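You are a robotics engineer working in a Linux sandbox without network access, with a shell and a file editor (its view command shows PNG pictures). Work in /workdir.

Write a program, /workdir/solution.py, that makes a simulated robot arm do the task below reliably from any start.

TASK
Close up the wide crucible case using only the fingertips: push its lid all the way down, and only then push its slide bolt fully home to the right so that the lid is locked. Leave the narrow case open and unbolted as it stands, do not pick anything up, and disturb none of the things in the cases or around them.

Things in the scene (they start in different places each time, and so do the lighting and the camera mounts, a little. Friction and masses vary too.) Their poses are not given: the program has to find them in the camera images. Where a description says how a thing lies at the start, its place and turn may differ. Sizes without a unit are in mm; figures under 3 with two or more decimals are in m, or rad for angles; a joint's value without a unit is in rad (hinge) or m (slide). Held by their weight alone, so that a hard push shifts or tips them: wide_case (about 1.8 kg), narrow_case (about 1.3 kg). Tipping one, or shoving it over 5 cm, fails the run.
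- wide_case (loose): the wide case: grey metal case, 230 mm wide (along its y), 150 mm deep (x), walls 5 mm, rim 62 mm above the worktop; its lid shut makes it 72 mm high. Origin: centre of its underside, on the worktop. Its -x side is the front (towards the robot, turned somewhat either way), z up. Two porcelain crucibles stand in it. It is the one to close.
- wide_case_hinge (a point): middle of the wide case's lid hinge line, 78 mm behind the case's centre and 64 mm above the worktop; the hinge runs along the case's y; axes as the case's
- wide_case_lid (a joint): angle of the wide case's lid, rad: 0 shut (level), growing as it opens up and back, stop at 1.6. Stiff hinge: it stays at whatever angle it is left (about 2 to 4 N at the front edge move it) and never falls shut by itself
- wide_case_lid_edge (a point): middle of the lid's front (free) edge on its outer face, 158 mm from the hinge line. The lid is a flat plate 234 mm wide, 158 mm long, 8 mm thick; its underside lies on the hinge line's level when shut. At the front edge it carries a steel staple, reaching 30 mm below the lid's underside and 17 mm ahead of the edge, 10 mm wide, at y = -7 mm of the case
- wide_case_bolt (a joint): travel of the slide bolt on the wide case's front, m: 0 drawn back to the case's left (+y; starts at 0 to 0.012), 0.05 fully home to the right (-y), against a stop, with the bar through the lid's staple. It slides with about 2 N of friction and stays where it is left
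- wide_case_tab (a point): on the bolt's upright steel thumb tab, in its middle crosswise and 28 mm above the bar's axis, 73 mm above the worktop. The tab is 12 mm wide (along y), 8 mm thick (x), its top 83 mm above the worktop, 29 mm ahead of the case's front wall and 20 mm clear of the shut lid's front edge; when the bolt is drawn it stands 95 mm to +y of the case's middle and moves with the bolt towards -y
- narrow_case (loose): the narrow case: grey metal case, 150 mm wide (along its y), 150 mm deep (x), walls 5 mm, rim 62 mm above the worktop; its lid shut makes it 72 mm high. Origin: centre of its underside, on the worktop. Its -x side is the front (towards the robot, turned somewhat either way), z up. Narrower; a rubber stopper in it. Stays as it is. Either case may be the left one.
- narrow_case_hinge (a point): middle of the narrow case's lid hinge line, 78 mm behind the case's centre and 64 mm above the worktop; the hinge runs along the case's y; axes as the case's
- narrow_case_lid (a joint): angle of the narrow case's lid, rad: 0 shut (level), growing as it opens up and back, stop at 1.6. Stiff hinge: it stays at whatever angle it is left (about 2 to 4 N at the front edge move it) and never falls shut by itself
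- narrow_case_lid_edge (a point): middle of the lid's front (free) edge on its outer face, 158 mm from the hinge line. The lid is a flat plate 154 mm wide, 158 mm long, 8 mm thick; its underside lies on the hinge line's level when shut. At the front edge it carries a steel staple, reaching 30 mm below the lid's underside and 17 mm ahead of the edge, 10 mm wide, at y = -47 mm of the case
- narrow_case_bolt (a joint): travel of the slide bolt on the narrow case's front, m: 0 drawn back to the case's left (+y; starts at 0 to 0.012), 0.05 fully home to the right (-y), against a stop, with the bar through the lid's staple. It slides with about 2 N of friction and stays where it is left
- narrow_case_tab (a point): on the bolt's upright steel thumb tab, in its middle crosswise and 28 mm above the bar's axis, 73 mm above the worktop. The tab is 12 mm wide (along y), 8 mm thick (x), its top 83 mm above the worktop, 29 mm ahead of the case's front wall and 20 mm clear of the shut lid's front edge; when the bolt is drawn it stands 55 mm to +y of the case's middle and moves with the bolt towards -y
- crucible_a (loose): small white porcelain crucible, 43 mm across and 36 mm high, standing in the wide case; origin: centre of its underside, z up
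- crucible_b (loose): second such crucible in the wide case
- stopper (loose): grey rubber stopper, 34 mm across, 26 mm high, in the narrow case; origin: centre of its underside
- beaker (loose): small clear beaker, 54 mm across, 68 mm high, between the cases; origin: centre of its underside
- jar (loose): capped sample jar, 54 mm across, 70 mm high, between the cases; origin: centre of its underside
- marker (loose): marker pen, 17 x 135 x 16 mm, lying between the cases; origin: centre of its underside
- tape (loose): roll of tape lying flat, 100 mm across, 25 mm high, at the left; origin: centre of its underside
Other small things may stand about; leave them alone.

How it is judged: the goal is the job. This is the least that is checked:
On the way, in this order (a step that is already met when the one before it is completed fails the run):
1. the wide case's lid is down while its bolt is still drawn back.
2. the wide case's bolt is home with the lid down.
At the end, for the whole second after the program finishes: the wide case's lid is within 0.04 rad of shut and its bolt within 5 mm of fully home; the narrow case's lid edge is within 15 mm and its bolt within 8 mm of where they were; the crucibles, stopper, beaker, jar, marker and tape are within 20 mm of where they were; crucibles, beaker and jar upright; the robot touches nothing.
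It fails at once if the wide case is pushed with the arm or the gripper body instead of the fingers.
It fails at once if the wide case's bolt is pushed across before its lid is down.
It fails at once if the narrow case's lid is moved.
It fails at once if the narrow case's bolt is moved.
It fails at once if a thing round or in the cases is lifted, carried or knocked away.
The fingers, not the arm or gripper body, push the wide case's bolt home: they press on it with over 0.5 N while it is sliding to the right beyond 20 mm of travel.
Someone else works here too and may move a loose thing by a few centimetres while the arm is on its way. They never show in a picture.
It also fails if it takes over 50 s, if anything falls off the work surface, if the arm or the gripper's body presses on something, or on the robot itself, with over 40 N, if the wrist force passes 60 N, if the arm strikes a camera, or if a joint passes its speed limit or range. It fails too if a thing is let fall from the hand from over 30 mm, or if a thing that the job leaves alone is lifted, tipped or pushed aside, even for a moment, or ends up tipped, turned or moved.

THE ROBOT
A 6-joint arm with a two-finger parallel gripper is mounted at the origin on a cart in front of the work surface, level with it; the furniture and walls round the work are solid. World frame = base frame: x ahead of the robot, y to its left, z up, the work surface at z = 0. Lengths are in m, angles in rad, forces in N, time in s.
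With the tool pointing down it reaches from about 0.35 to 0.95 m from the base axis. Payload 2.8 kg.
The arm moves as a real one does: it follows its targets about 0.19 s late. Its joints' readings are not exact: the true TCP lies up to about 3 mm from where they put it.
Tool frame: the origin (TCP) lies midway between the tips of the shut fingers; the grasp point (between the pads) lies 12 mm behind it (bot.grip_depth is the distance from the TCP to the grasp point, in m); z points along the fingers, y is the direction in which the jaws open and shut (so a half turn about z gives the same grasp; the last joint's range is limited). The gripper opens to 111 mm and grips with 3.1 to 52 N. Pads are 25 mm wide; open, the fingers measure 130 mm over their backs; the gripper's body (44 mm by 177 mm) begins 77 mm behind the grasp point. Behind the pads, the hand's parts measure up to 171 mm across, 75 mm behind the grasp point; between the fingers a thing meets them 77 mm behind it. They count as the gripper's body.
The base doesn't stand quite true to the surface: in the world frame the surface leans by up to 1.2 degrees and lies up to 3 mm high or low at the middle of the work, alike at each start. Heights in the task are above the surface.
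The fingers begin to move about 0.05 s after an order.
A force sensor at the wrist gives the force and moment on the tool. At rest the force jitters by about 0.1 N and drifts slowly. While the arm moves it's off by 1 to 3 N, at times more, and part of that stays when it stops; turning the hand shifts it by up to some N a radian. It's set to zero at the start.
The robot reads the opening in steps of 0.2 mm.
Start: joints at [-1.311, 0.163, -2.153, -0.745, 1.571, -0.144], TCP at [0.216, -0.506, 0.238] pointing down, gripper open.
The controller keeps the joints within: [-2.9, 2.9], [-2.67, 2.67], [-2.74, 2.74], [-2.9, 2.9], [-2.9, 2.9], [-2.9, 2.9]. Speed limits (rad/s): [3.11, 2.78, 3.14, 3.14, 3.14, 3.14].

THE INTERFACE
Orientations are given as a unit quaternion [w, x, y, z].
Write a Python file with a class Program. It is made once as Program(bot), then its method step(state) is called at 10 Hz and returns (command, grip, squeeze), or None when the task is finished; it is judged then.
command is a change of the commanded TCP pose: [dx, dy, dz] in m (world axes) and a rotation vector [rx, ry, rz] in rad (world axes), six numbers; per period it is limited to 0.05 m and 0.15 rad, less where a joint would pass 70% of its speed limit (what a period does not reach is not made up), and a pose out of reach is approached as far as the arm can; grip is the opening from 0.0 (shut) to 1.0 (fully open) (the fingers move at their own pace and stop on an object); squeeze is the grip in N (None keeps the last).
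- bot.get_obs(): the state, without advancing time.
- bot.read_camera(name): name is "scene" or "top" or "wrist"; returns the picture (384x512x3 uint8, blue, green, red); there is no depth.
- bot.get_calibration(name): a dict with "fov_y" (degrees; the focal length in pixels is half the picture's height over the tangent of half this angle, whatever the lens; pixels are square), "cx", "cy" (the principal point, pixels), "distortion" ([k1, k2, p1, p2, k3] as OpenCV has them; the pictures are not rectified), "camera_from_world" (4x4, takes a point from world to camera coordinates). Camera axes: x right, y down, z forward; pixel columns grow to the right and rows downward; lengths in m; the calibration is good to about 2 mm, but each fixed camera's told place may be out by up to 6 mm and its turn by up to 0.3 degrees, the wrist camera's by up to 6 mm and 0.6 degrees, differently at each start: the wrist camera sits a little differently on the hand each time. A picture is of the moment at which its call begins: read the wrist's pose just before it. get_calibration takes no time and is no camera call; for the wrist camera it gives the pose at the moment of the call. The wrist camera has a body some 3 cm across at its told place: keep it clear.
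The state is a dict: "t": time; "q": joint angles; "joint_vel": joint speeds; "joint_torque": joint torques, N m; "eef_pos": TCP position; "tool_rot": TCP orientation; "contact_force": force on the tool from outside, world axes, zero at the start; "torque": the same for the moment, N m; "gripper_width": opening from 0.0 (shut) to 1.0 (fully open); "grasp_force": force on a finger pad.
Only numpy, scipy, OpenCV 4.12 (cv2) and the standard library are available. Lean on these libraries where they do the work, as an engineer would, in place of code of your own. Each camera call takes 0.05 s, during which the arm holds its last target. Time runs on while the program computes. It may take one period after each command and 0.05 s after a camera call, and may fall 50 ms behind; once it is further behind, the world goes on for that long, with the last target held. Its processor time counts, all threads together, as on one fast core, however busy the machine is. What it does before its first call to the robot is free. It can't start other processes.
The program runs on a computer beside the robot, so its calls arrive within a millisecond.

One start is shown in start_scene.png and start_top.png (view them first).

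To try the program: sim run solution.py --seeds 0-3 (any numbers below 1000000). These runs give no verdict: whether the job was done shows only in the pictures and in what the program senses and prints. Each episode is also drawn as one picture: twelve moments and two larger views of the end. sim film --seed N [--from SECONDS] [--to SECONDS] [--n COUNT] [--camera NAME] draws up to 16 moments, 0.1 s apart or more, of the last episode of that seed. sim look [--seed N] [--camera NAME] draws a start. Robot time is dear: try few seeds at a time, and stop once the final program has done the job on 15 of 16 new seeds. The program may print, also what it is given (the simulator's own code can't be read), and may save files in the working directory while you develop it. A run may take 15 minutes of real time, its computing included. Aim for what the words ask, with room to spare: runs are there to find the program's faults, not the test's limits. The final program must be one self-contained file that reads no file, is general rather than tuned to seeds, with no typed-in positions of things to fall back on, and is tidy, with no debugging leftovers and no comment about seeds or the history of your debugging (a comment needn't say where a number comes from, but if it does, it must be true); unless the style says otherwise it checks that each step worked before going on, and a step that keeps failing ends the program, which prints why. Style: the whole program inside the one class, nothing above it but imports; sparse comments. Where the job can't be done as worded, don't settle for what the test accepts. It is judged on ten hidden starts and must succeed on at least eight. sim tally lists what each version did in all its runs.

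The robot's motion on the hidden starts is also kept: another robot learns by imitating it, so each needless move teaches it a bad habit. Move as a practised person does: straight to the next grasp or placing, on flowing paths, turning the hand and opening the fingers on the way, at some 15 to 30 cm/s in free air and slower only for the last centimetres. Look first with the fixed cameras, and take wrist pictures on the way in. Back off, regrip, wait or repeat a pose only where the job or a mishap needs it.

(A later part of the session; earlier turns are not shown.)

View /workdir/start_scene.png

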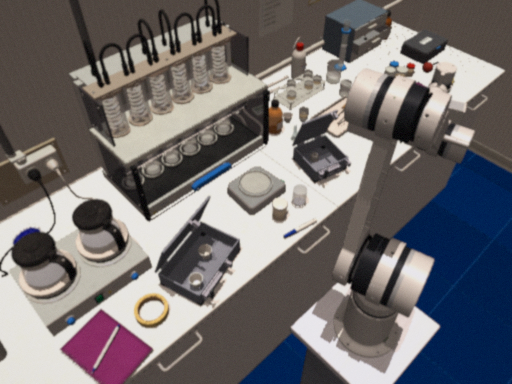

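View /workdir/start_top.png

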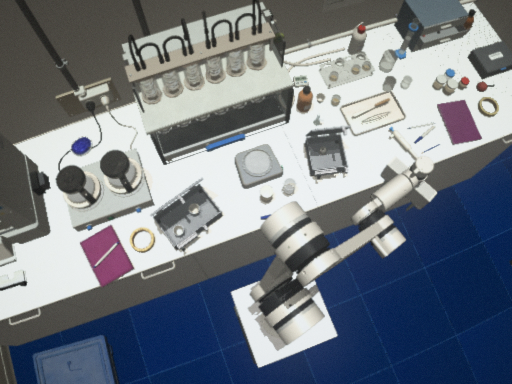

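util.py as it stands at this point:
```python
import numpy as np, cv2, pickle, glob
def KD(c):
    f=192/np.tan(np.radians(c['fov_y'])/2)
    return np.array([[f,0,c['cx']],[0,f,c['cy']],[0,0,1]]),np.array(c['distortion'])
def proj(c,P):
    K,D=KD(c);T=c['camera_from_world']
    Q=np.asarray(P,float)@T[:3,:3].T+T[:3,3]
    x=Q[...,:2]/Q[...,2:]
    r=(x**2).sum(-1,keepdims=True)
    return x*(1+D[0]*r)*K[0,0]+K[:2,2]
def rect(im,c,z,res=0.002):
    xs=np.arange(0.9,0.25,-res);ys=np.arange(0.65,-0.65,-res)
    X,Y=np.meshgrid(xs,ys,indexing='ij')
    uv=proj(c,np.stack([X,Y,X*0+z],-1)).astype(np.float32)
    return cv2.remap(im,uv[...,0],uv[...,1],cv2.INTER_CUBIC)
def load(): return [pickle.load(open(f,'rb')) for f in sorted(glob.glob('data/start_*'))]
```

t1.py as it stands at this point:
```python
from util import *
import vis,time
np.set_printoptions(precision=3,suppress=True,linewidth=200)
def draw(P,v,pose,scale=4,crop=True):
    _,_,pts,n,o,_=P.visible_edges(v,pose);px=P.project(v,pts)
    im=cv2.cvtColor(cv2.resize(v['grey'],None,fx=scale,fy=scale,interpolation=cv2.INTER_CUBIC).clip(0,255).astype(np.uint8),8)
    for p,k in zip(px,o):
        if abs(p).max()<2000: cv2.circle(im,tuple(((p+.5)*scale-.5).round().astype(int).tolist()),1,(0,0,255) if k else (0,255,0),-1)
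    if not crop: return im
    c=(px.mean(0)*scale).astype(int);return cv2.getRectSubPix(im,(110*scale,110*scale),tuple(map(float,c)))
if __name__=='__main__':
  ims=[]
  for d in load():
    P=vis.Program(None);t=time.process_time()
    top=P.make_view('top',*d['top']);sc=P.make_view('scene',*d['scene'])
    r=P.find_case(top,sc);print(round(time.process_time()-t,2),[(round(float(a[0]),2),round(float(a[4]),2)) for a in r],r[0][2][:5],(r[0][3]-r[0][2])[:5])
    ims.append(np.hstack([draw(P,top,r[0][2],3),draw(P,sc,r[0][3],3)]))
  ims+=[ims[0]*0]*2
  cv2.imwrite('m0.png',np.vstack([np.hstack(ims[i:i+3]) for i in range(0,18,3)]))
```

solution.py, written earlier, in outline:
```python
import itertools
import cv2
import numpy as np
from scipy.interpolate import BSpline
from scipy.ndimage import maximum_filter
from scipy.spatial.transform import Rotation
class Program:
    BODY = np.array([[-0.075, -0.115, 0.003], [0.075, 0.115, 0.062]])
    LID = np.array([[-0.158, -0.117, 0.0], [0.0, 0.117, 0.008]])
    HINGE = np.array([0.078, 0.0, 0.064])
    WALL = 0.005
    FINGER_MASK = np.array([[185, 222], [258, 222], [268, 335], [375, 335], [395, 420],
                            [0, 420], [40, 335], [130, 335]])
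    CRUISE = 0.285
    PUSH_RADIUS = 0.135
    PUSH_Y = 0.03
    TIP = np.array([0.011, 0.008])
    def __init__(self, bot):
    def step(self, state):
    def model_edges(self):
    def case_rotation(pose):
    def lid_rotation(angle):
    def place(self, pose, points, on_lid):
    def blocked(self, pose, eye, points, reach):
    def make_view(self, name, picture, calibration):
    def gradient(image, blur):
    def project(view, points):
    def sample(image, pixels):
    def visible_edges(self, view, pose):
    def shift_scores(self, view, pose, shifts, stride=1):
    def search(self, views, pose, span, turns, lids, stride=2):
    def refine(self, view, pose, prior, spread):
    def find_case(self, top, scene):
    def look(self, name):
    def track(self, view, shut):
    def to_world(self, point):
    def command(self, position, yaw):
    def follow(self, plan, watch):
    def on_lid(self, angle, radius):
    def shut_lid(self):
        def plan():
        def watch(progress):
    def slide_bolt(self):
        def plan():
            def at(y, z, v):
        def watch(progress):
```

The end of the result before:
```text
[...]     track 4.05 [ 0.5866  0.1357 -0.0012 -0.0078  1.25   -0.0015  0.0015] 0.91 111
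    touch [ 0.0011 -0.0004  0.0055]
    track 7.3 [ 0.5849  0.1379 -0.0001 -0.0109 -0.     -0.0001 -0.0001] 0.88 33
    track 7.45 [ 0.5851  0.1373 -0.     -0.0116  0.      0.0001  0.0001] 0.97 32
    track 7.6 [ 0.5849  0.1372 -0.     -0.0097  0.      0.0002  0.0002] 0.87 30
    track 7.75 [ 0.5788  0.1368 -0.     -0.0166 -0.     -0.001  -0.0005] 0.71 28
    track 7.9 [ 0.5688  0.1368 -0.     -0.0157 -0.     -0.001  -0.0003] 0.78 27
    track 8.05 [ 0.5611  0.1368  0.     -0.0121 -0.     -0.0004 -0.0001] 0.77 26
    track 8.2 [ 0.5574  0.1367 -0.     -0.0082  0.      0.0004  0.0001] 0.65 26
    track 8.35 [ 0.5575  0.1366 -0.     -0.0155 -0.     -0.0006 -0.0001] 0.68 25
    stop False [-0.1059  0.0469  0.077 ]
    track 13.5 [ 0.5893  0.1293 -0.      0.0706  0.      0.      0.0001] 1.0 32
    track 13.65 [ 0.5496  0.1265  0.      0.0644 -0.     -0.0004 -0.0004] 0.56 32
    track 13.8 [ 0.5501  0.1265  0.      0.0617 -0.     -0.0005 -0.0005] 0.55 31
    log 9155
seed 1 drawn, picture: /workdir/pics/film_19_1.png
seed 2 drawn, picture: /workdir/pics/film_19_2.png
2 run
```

View /workdir/pics/film_19_1.png

```bash
cd /workdir; cat > show.py <<'E'
import sys
from util import *
from t1 import draw
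import solution
def steps(L,t0=0):
    P=solution.Program(None)
    for st,tg,c in L['steps']:
        if st['t']<t0: continue
        R=P.case_rotation(c)
        print('%5.2f'%st['t'],(((st['eef_pos']-c[:3])@R)*1e3).round(1),(((tg-c[:3])@R)*1e3).round(1),(st['contact_force']@R).round(1))
if __name__=='__main__':
  L=pickle.load(open('data/run_%s.pkl'%sys.argv[1],'rb'))
  if len(sys.argv)>2: steps(L,float(sys.argv[2]))
  P=solution.Program(None);ims=[]
  W=[p for p in L['pics'] if p[0]=='wrist']
  for i,(n,im,cal,st,c) in enumerate(W):
    c2=W[min(i+1,len(W)-1)][4]
    if abs(c2[4]-c[4])<.5: c=c2
    v=P.make_view(n,im,cal);o=draw(P,v,c,1,False);cv2.putText(o,'%.2f'%st['t'],(5,20),0,.6,(255,0,0),2);ims.append(o)
  ims=ims[-20:]
  while len(ims)%4: ims.append(ims[0]*0)
  cv2.imwrite('m0.png',np.vstack([np.hstack(ims[i:i+4]) for i in range(0,len(ims),4)]))
E
python3 show.py 2808 0
```

View /workdir/m0.png

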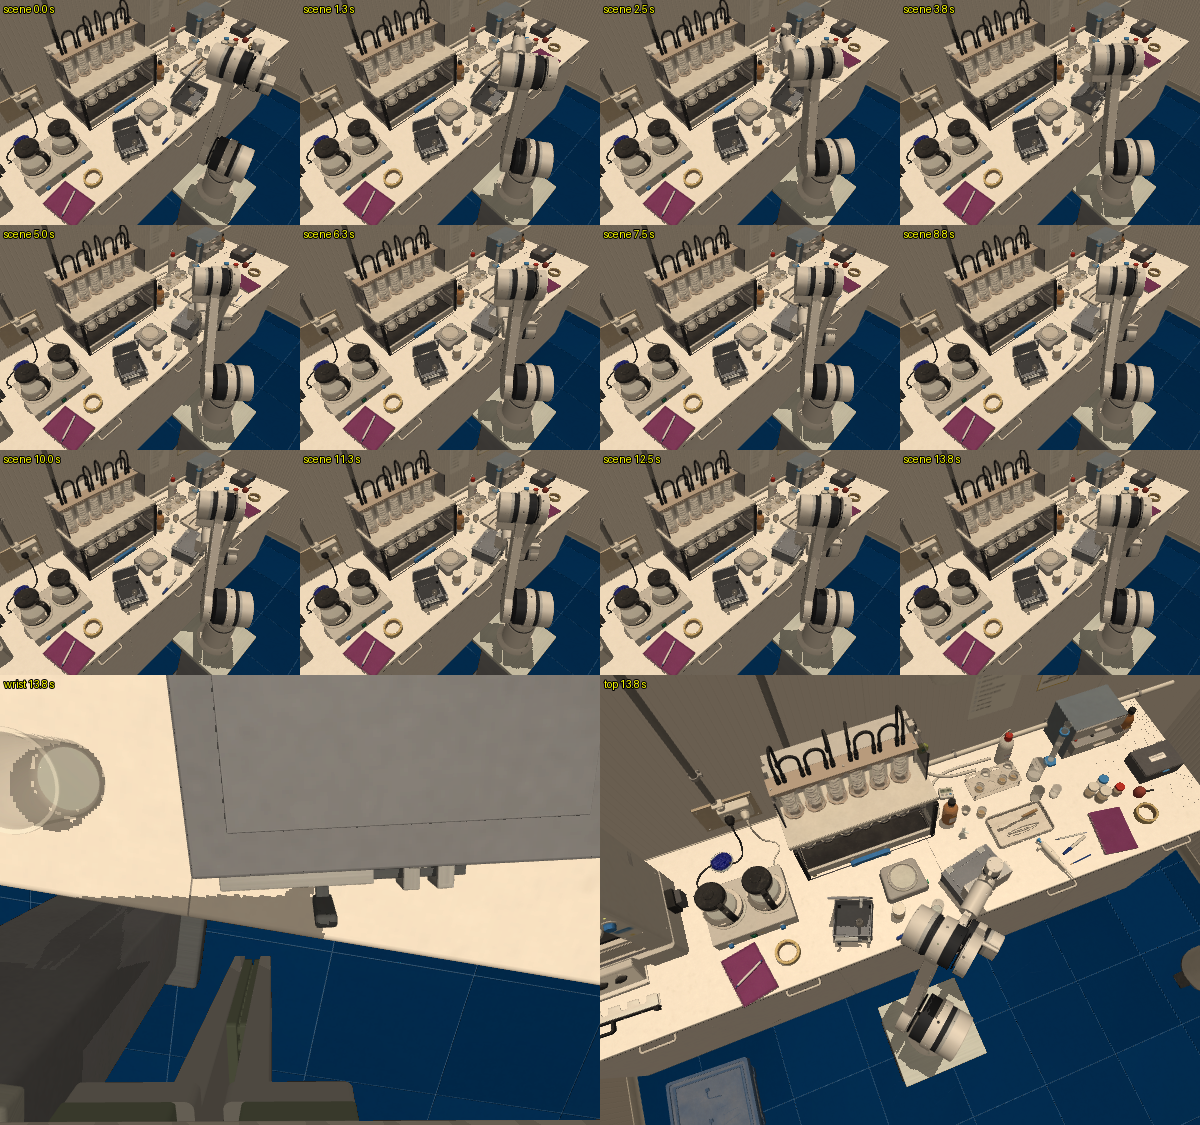

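```text
 0.00 [-292.2  -69.8  238.1] [-281.   -66.8  244.9] [0. 0. 0.]
 0.34 [-292.2  -69.8  238. ] [-268.2  -63.2  251.9] [ 0.1 -0.2  0.2]
 0.44 [-288.9  -68.9  239.6] [-249.7  -58.1  260.4] [-1.1 -0.3 -0.9]
 0.54 [-278.6  -66.4  245.9] [-225.2  -51.4  269.4] [0.  1.6 0.9]
 0.64 [-262.9  -62.7  254.8] [-198.3  -44.   276.5] [-0.9 -0.2 -1.5]
 0.74 [-242.7  -57.5  264. ] [-171.7  -36.6  281.3] [-0.2  1.4 -2.3]
 0.84 [-218.6  -51.3  272.4] [-145.8  -29.5  284. ] [-1.   0.5  0.6]
 0.94 [-192.7  -44.2  279. ] [-120.7  -22.6  285.1] [-0.7  1.3 -0.2]
 1.04 [-166.6  -37.   285.1] [-96.8 -16.  285.2] [-0.9 -0.2  2.4]
 1.14 [-136.1  -22.9  298.8] [-61.7  -2.1 292.6] [-2.   0.8 -1.7]
 1.29 [-105.4  -13.9  299.2] [-30.9   4.3 292. ] [-0.3  0.1  1.8]
 1.44 [-77.1  -4.3 301.6] [ -2.3  12.2 294.3] [ 3.   1.  -1.6]
 1.59 [-40.5   1.2 295.4] [ 30.6  18.4 287.8] [-1.   3.1 -1.5]
 1.74 [ -9.6  10.1 295.9] [ 50.3  25.2 287.1] [-1.3  1.3 -1.3]
 1.89 [ 20.5  17.1 295.7] [ 66.   29.  276.6] [-0.2  0.6  1.9]
 2.04 [ 43.8  23.1 290.4] [ 72.3  30.4 260.6] [-0.1  1.   0.8]
 2.19 [ 57.   29.2 278.6] [ 70.9  30.5 244.5] [ 1.8  2.1 -0.9]
 2.34 [ 68.5  28.7 267.9] [ 70.3  30.1 230. ] [ 0.3  1.5 -0. ]
 2.49 [ 72.1  27.9 253.8] [ 69.3  30.1 220.5] [ 0.9  1.2 -0.1]
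 2.59 [ 71.6  28.4 242.3] [ 67.9  30.  211.7] [0.7 1.6 0.1]
 2.69 [ 71.2  28.9 230.8] [ 65.3  30.  204. ] [ 0.2 -0.1  0.7]
 2.79 [ 70.3  29.8 220.3] [ 60.4  30.  198.7] [0.1 0.6 1.3]
 2.89 [ 69.1  31.2 211.1] [ 54.7  30.  195. ] [-0.1  1.   0.2]
 2.99 [ 66.3  32.4 203.8] [ 48.   30.  192.5] [-0.3  0.6 -0.4]
 3.09 [ 60.8  31.8 198.8] [ 40.1  30.  189.7] [ 0.1  0.8 -1.3]
 3.19 [ 54.1  30.7 194.8] [ 30.8  30.  185.7] [2.3 1.1 1.7]
 3.29 [ 46.3  30.2 189.7] [ 19.5  30.  179.6] [2.4 1.5 2. ]
 3.39 [ 37.3  30.2 185.2] [  7.2  30.  171.3] [2.1 0.3 1.3]
 3.49 [ 27.3  30.1 181.6] [ -4.2  30.  161.5] [ 2.7  0.4 -1.5]
 3.59 [ 16.2  29.6 176.7] [-14.4  30.  150.6] [ 2.5  1.1 -1.7]
 3.69 [  4.9  29.1 170.9] [-23.4  30.  138.6] [ 1.3  0.7 -1.3]
 3.79 [ -5.4  28.3 164.6] [-30.9  30.  125.8] [3.3 1.4 0.8]
 3.89 [-15.2  28.  154.1] [-36.4  30.  113.6] [0.9 1.5 0.6]
 3.99 [-23.9  28.1 141.6] [-39.7  30.  103.7] [-0.9  2.4  1. ]
 4.09 [-31.   28.2 128.9] [-41.8  30.   96.3] [0.6 1.8 0.6]
 4.19 [-36.1  28.3 117.3] [-43.2  30.   90.9] [0.1 0.8 0.7]
 4.29 [-39.5  28.4 107.7] [-44.1  30.   86.9] [1.7 1.1 1.1]
 4.39 [-41.6  28.5  99.8] [-44.7  30.   84.1] [0.6 0.3 2.1]
 4.49 [-43.   28.8  93.2] [-44.9  30.   81.8] [1.  0.2 1.4]
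 4.59 [-44.   29.1  88.4] [-45.   30.   79.8] [ 0.8 -0.8  1.2]
 4.69 [-44.5  29.3  85.2] [-45.1  30.   78. ] [ 0.9 -1.2  0.5]
 4.79 [-44.7  29.3  82.8] [-45.2  30.   76.3] [-0.1 -0.5  1.4]
 4.89 [-44.9  29.4  80.6] [-45.3  30.   74.6] [ 0.3 -0.5  1.1]
 4.99 [-45.1  29.5  78.5] [-45.4  30.   73.1] [-0.4 -0.9  1.5]
 5.09 [-45.2  29.5  76.7] [-45.4  30.   71.6] [-0.3 -0.3  1.4]
 5.19 [-45.1  29.2  75.4] [-45.6  30.3  77.6] [-8.  10.9 25.1]
 5.29 [-44.7  28.5  75.4] [-47.4  33.1  89.1] [-7.6 10.5 27.9]
 5.39 [-44.7  28.6  75.6] [-52.1  40.6 100.7] [-2.5  3.3 11.2]
 5.49 [-47.   32.4  77.2] [-58.6  50.7 108.1] [ 0.8  0.3 -1.1]
 5.59 [-49.8  37.1  87.3] [-65.6  61.6 112.4] [ 1.1  1.1 -0.7]
 5.69 [-53.7  43.5  99.4] [-76.   77.7 115.3] [-0.  -0.  -0.6]
 5.84 [-62.3  56.3 109.7] [-85.8  92.9 116.3] [1.  0.  0.7]
 5.99 [-73.6  73.5 111. ] [-94.8 106.9 115.6] [-1.3 -0.4 -0. ]
 6.14 [-83.3  88.7 112.9] [-102.6  119.   111.7] [0.9 1.1 0.3]
 6.29 [-92.4 102.9 113.2] [-106.   124.1  101.4] [ 0.8  0.1 -0.2]
 6.44 [-100.2  114.9  111.4] [-106.   124.1   90.6] [ 0.7  1.1 -0.9]
 6.59 [-103.7  120.3  108.5] [-106.   124.    81.8] [-0.1  0.7  0. ]
 6.74 [-105.3  122.6   97.8] [-106.   122.2   75.4] [-0.  -0.5  0.8]
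 6.89 [-105.9  123.4   86.7] [-106.   118.4   74.2] [ 0.3 -0.1 -0.6]
 6.99 [-106.2  123.2   80.7] [-106.   114.4   74.2] [0.5 0.4 0. ]
 7.09 [-107.9  123.6   75. ] [-106.   110.4   74.2] [ 0.   1.  -0.3]
 7.19 [-108.1  120.4   73.3] [-106.   106.3   74.2] [-0.4  1.5 -0.8]
 7.29 [-106.4  113.7   75.4] [-106.   102.1   74.2] [ 0.  -0.8 -0.4]
 7.39 [-105.4  107.9   76.9] [-106.    97.8   74.2] [-0.2 -0.2  0.1]
 7.49 [-105.6  104.2   76.3] [-106.    93.3   74.2] [0.4 2.4 3.1]
 7.59 [-105.7  100.3   75.7] [-106.    88.7   74.3] [-0.   2.8  2.2]
 7.69 [-105.7   96.1   75.3] [-106.    84.2   74.3] [0.2 2.1 2.6]
 7.79 [-105.8   91.6   75.2] [-106.    80.1   74.3] [-0.2  2.2  3.6]
 7.89 [-105.8   87.1   75.1] [-106.    76.7   74.3] [1.  2.9 2.4]
 7.99 [-105.8   82.8   75. ] [-106.    74.    74.3] [1.1 3.  3.7]
 8.09 [-105.9   79.    75. ] [-106.    71.7   74.3] [1.1 3.  2.6]
 8.19 [-105.9   75.8   75. ] [-106.    69.9   74.3] [1.7 3.5 2. ]
 8.29 [-105.9   73.3   75. ] [-106.    68.4   74.3] [1.  3.1 2.9]
 8.39 [-105.9   71.1   75. ] [-106.    67.1   74.4] [1.7 2.4 2.4]
 8.49 [-105.9   69.4   74.9] [-106.    65.8   74.4] [2.2 2.9 1.5]
 8.59 [-105.9   67.9   74.9] [-106.    64.5   74.4] [1.8 3.  1.5]
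 8.69 [-105.9   66.5   74.9] [-106.    63.3   74.4] [1.8 2.6 1.3]
 8.79 [-105.9   65.1   74.9] [-106.    62.2   74.4] [2.4 2.9 1.3]
 8.89 [-105.9   63.9   74.9] [-106.    61.1   74.4] [1.9 2.3 1.1]
 8.99 [-105.9   62.7   75. ] [-106.    60.    74.4] [2.1 2.8 0.8]
 9.09 [-105.9   61.6   74.9] [-106.    58.9   74.4] [2.2 2.5 0.6]
 9.19 [-105.9   60.5   74.9] [-106.    57.8   74.4] [2.6 2.5 1.1]
 9.29 [-105.9   59.4   74.9] [-106.    56.7   74.4] [2.5 3.3 0.5]
 9.39 [-105.9   58.3   74.9] [-106.    55.7   74.4] [2.2 2.8 0. ]
 9.49 [-105.9   57.2   74.9] [-106.    54.7   74.4] [ 2.5  2.9 -0.3]
 9.59 [-105.9   56.2   74.9] [-106.    53.6   74.4] [2.6 3.  0.3]
 9.69 [-106.1   55.3   74.9] [-106.    52.6   74.4] [0.6 4.7 2.5]
 9.79 [-106.3   54.1   74.9] [-106.    51.6   74.4] [-1.   4.3  2.6]
 9.89 [-106.4   53.1   74.9] [-106.    50.6   74.4] [-1.6  4.4  2. ]
 9.99 [-106.4   52.    74.8] [-106.    49.6   74.4] [-2.3  4.6  1.2]
10.09 [-106.4   51.    74.9] [-106.    48.6   74.4] [-1.6  4.4  1.2]
10.19 [-106.3   50.    74.9] [-106.    47.6   74.4] [-1.6  4.7  1.2]
10.29 [-106.3   48.9   74.9] [-106.    46.6   74.4] [-1.1  3.6  0.3]
10.39 [-106.2   48.    74.9] [-106.    46.    74.4] [-1.5  3.9 -0.3]
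10.49 [-106.2   46.9   74.9] [-106.    51.3   76.9] [-1.2  3.7 -0.7]
10.59 [-106.2   46.3   75. ] [-106.    56.2   85. ] [-0.9  3.2 -0.9]
10.69 [-106.2   46.4   75. ] [-106.    58.9   93.1] [-0.2  1.7 -1.3]
10.79 [-107.4   48.7   77.9] [-106.    60.7  100.6] [ 0.2  1.5 -0.5]
10.89 [-108.4   52.6   86. ] [-105.9   62.   107.5] [ 0.   0.9 -0.7]
10.99 [-107.3   55.3   96.4] [-105.9   63.   113.7] [ 0.5 -0.3  0.6]
11.09 [-106.4   57.9  104.5] [-105.9   63.8  119.5] [-0.7 -0.2  0.5]
11.19 [-106.1   60.2  110.6] [-105.9   64.5  124.6] [-0.1  1.   0.7]
11.29 [-106.1   62.   116. ] [-105.9   65.   129.3] [0.3 0.8 0.1]
11.39 [-106.2   63.4  121. ] [-105.9   65.4  133.6] [ 0.8  0.1 -0.8]
11.49 [-106.5   64.7  125.6] [-105.9   65.7  137.5] [ 0.4  0.1 -0.6]
11.59 [-106.7   66.1  129.7] [-105.9   66.   141. ] [-0.5  0.7 -0.2]
11.69 [-107.1   67.3  133.3] [-105.9   66.3  144.2] [-0.2  0.4 -0.8]
11.79 [-107.2   67.9  136.9] [-105.9   66.3  144.4] [ 0.7  0.8 -0.4]
11.89 [-106.6   67.   141.1] [-105.9   66.3  144.4] [0.3 1.1 0.8]
12.04 [-106.1   66.2  144.6] [-105.9   66.3  144.4] [0.8 0.2 0.1]
12.19 [-106.1   66.2  144.6] [-105.9   66.3  144.4] [0.3 0.5 0. ]
12.34 [-106.    66.1  144.7] [-105.9   66.3  144.4] [ 0.3  0.2 -0.2]
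```

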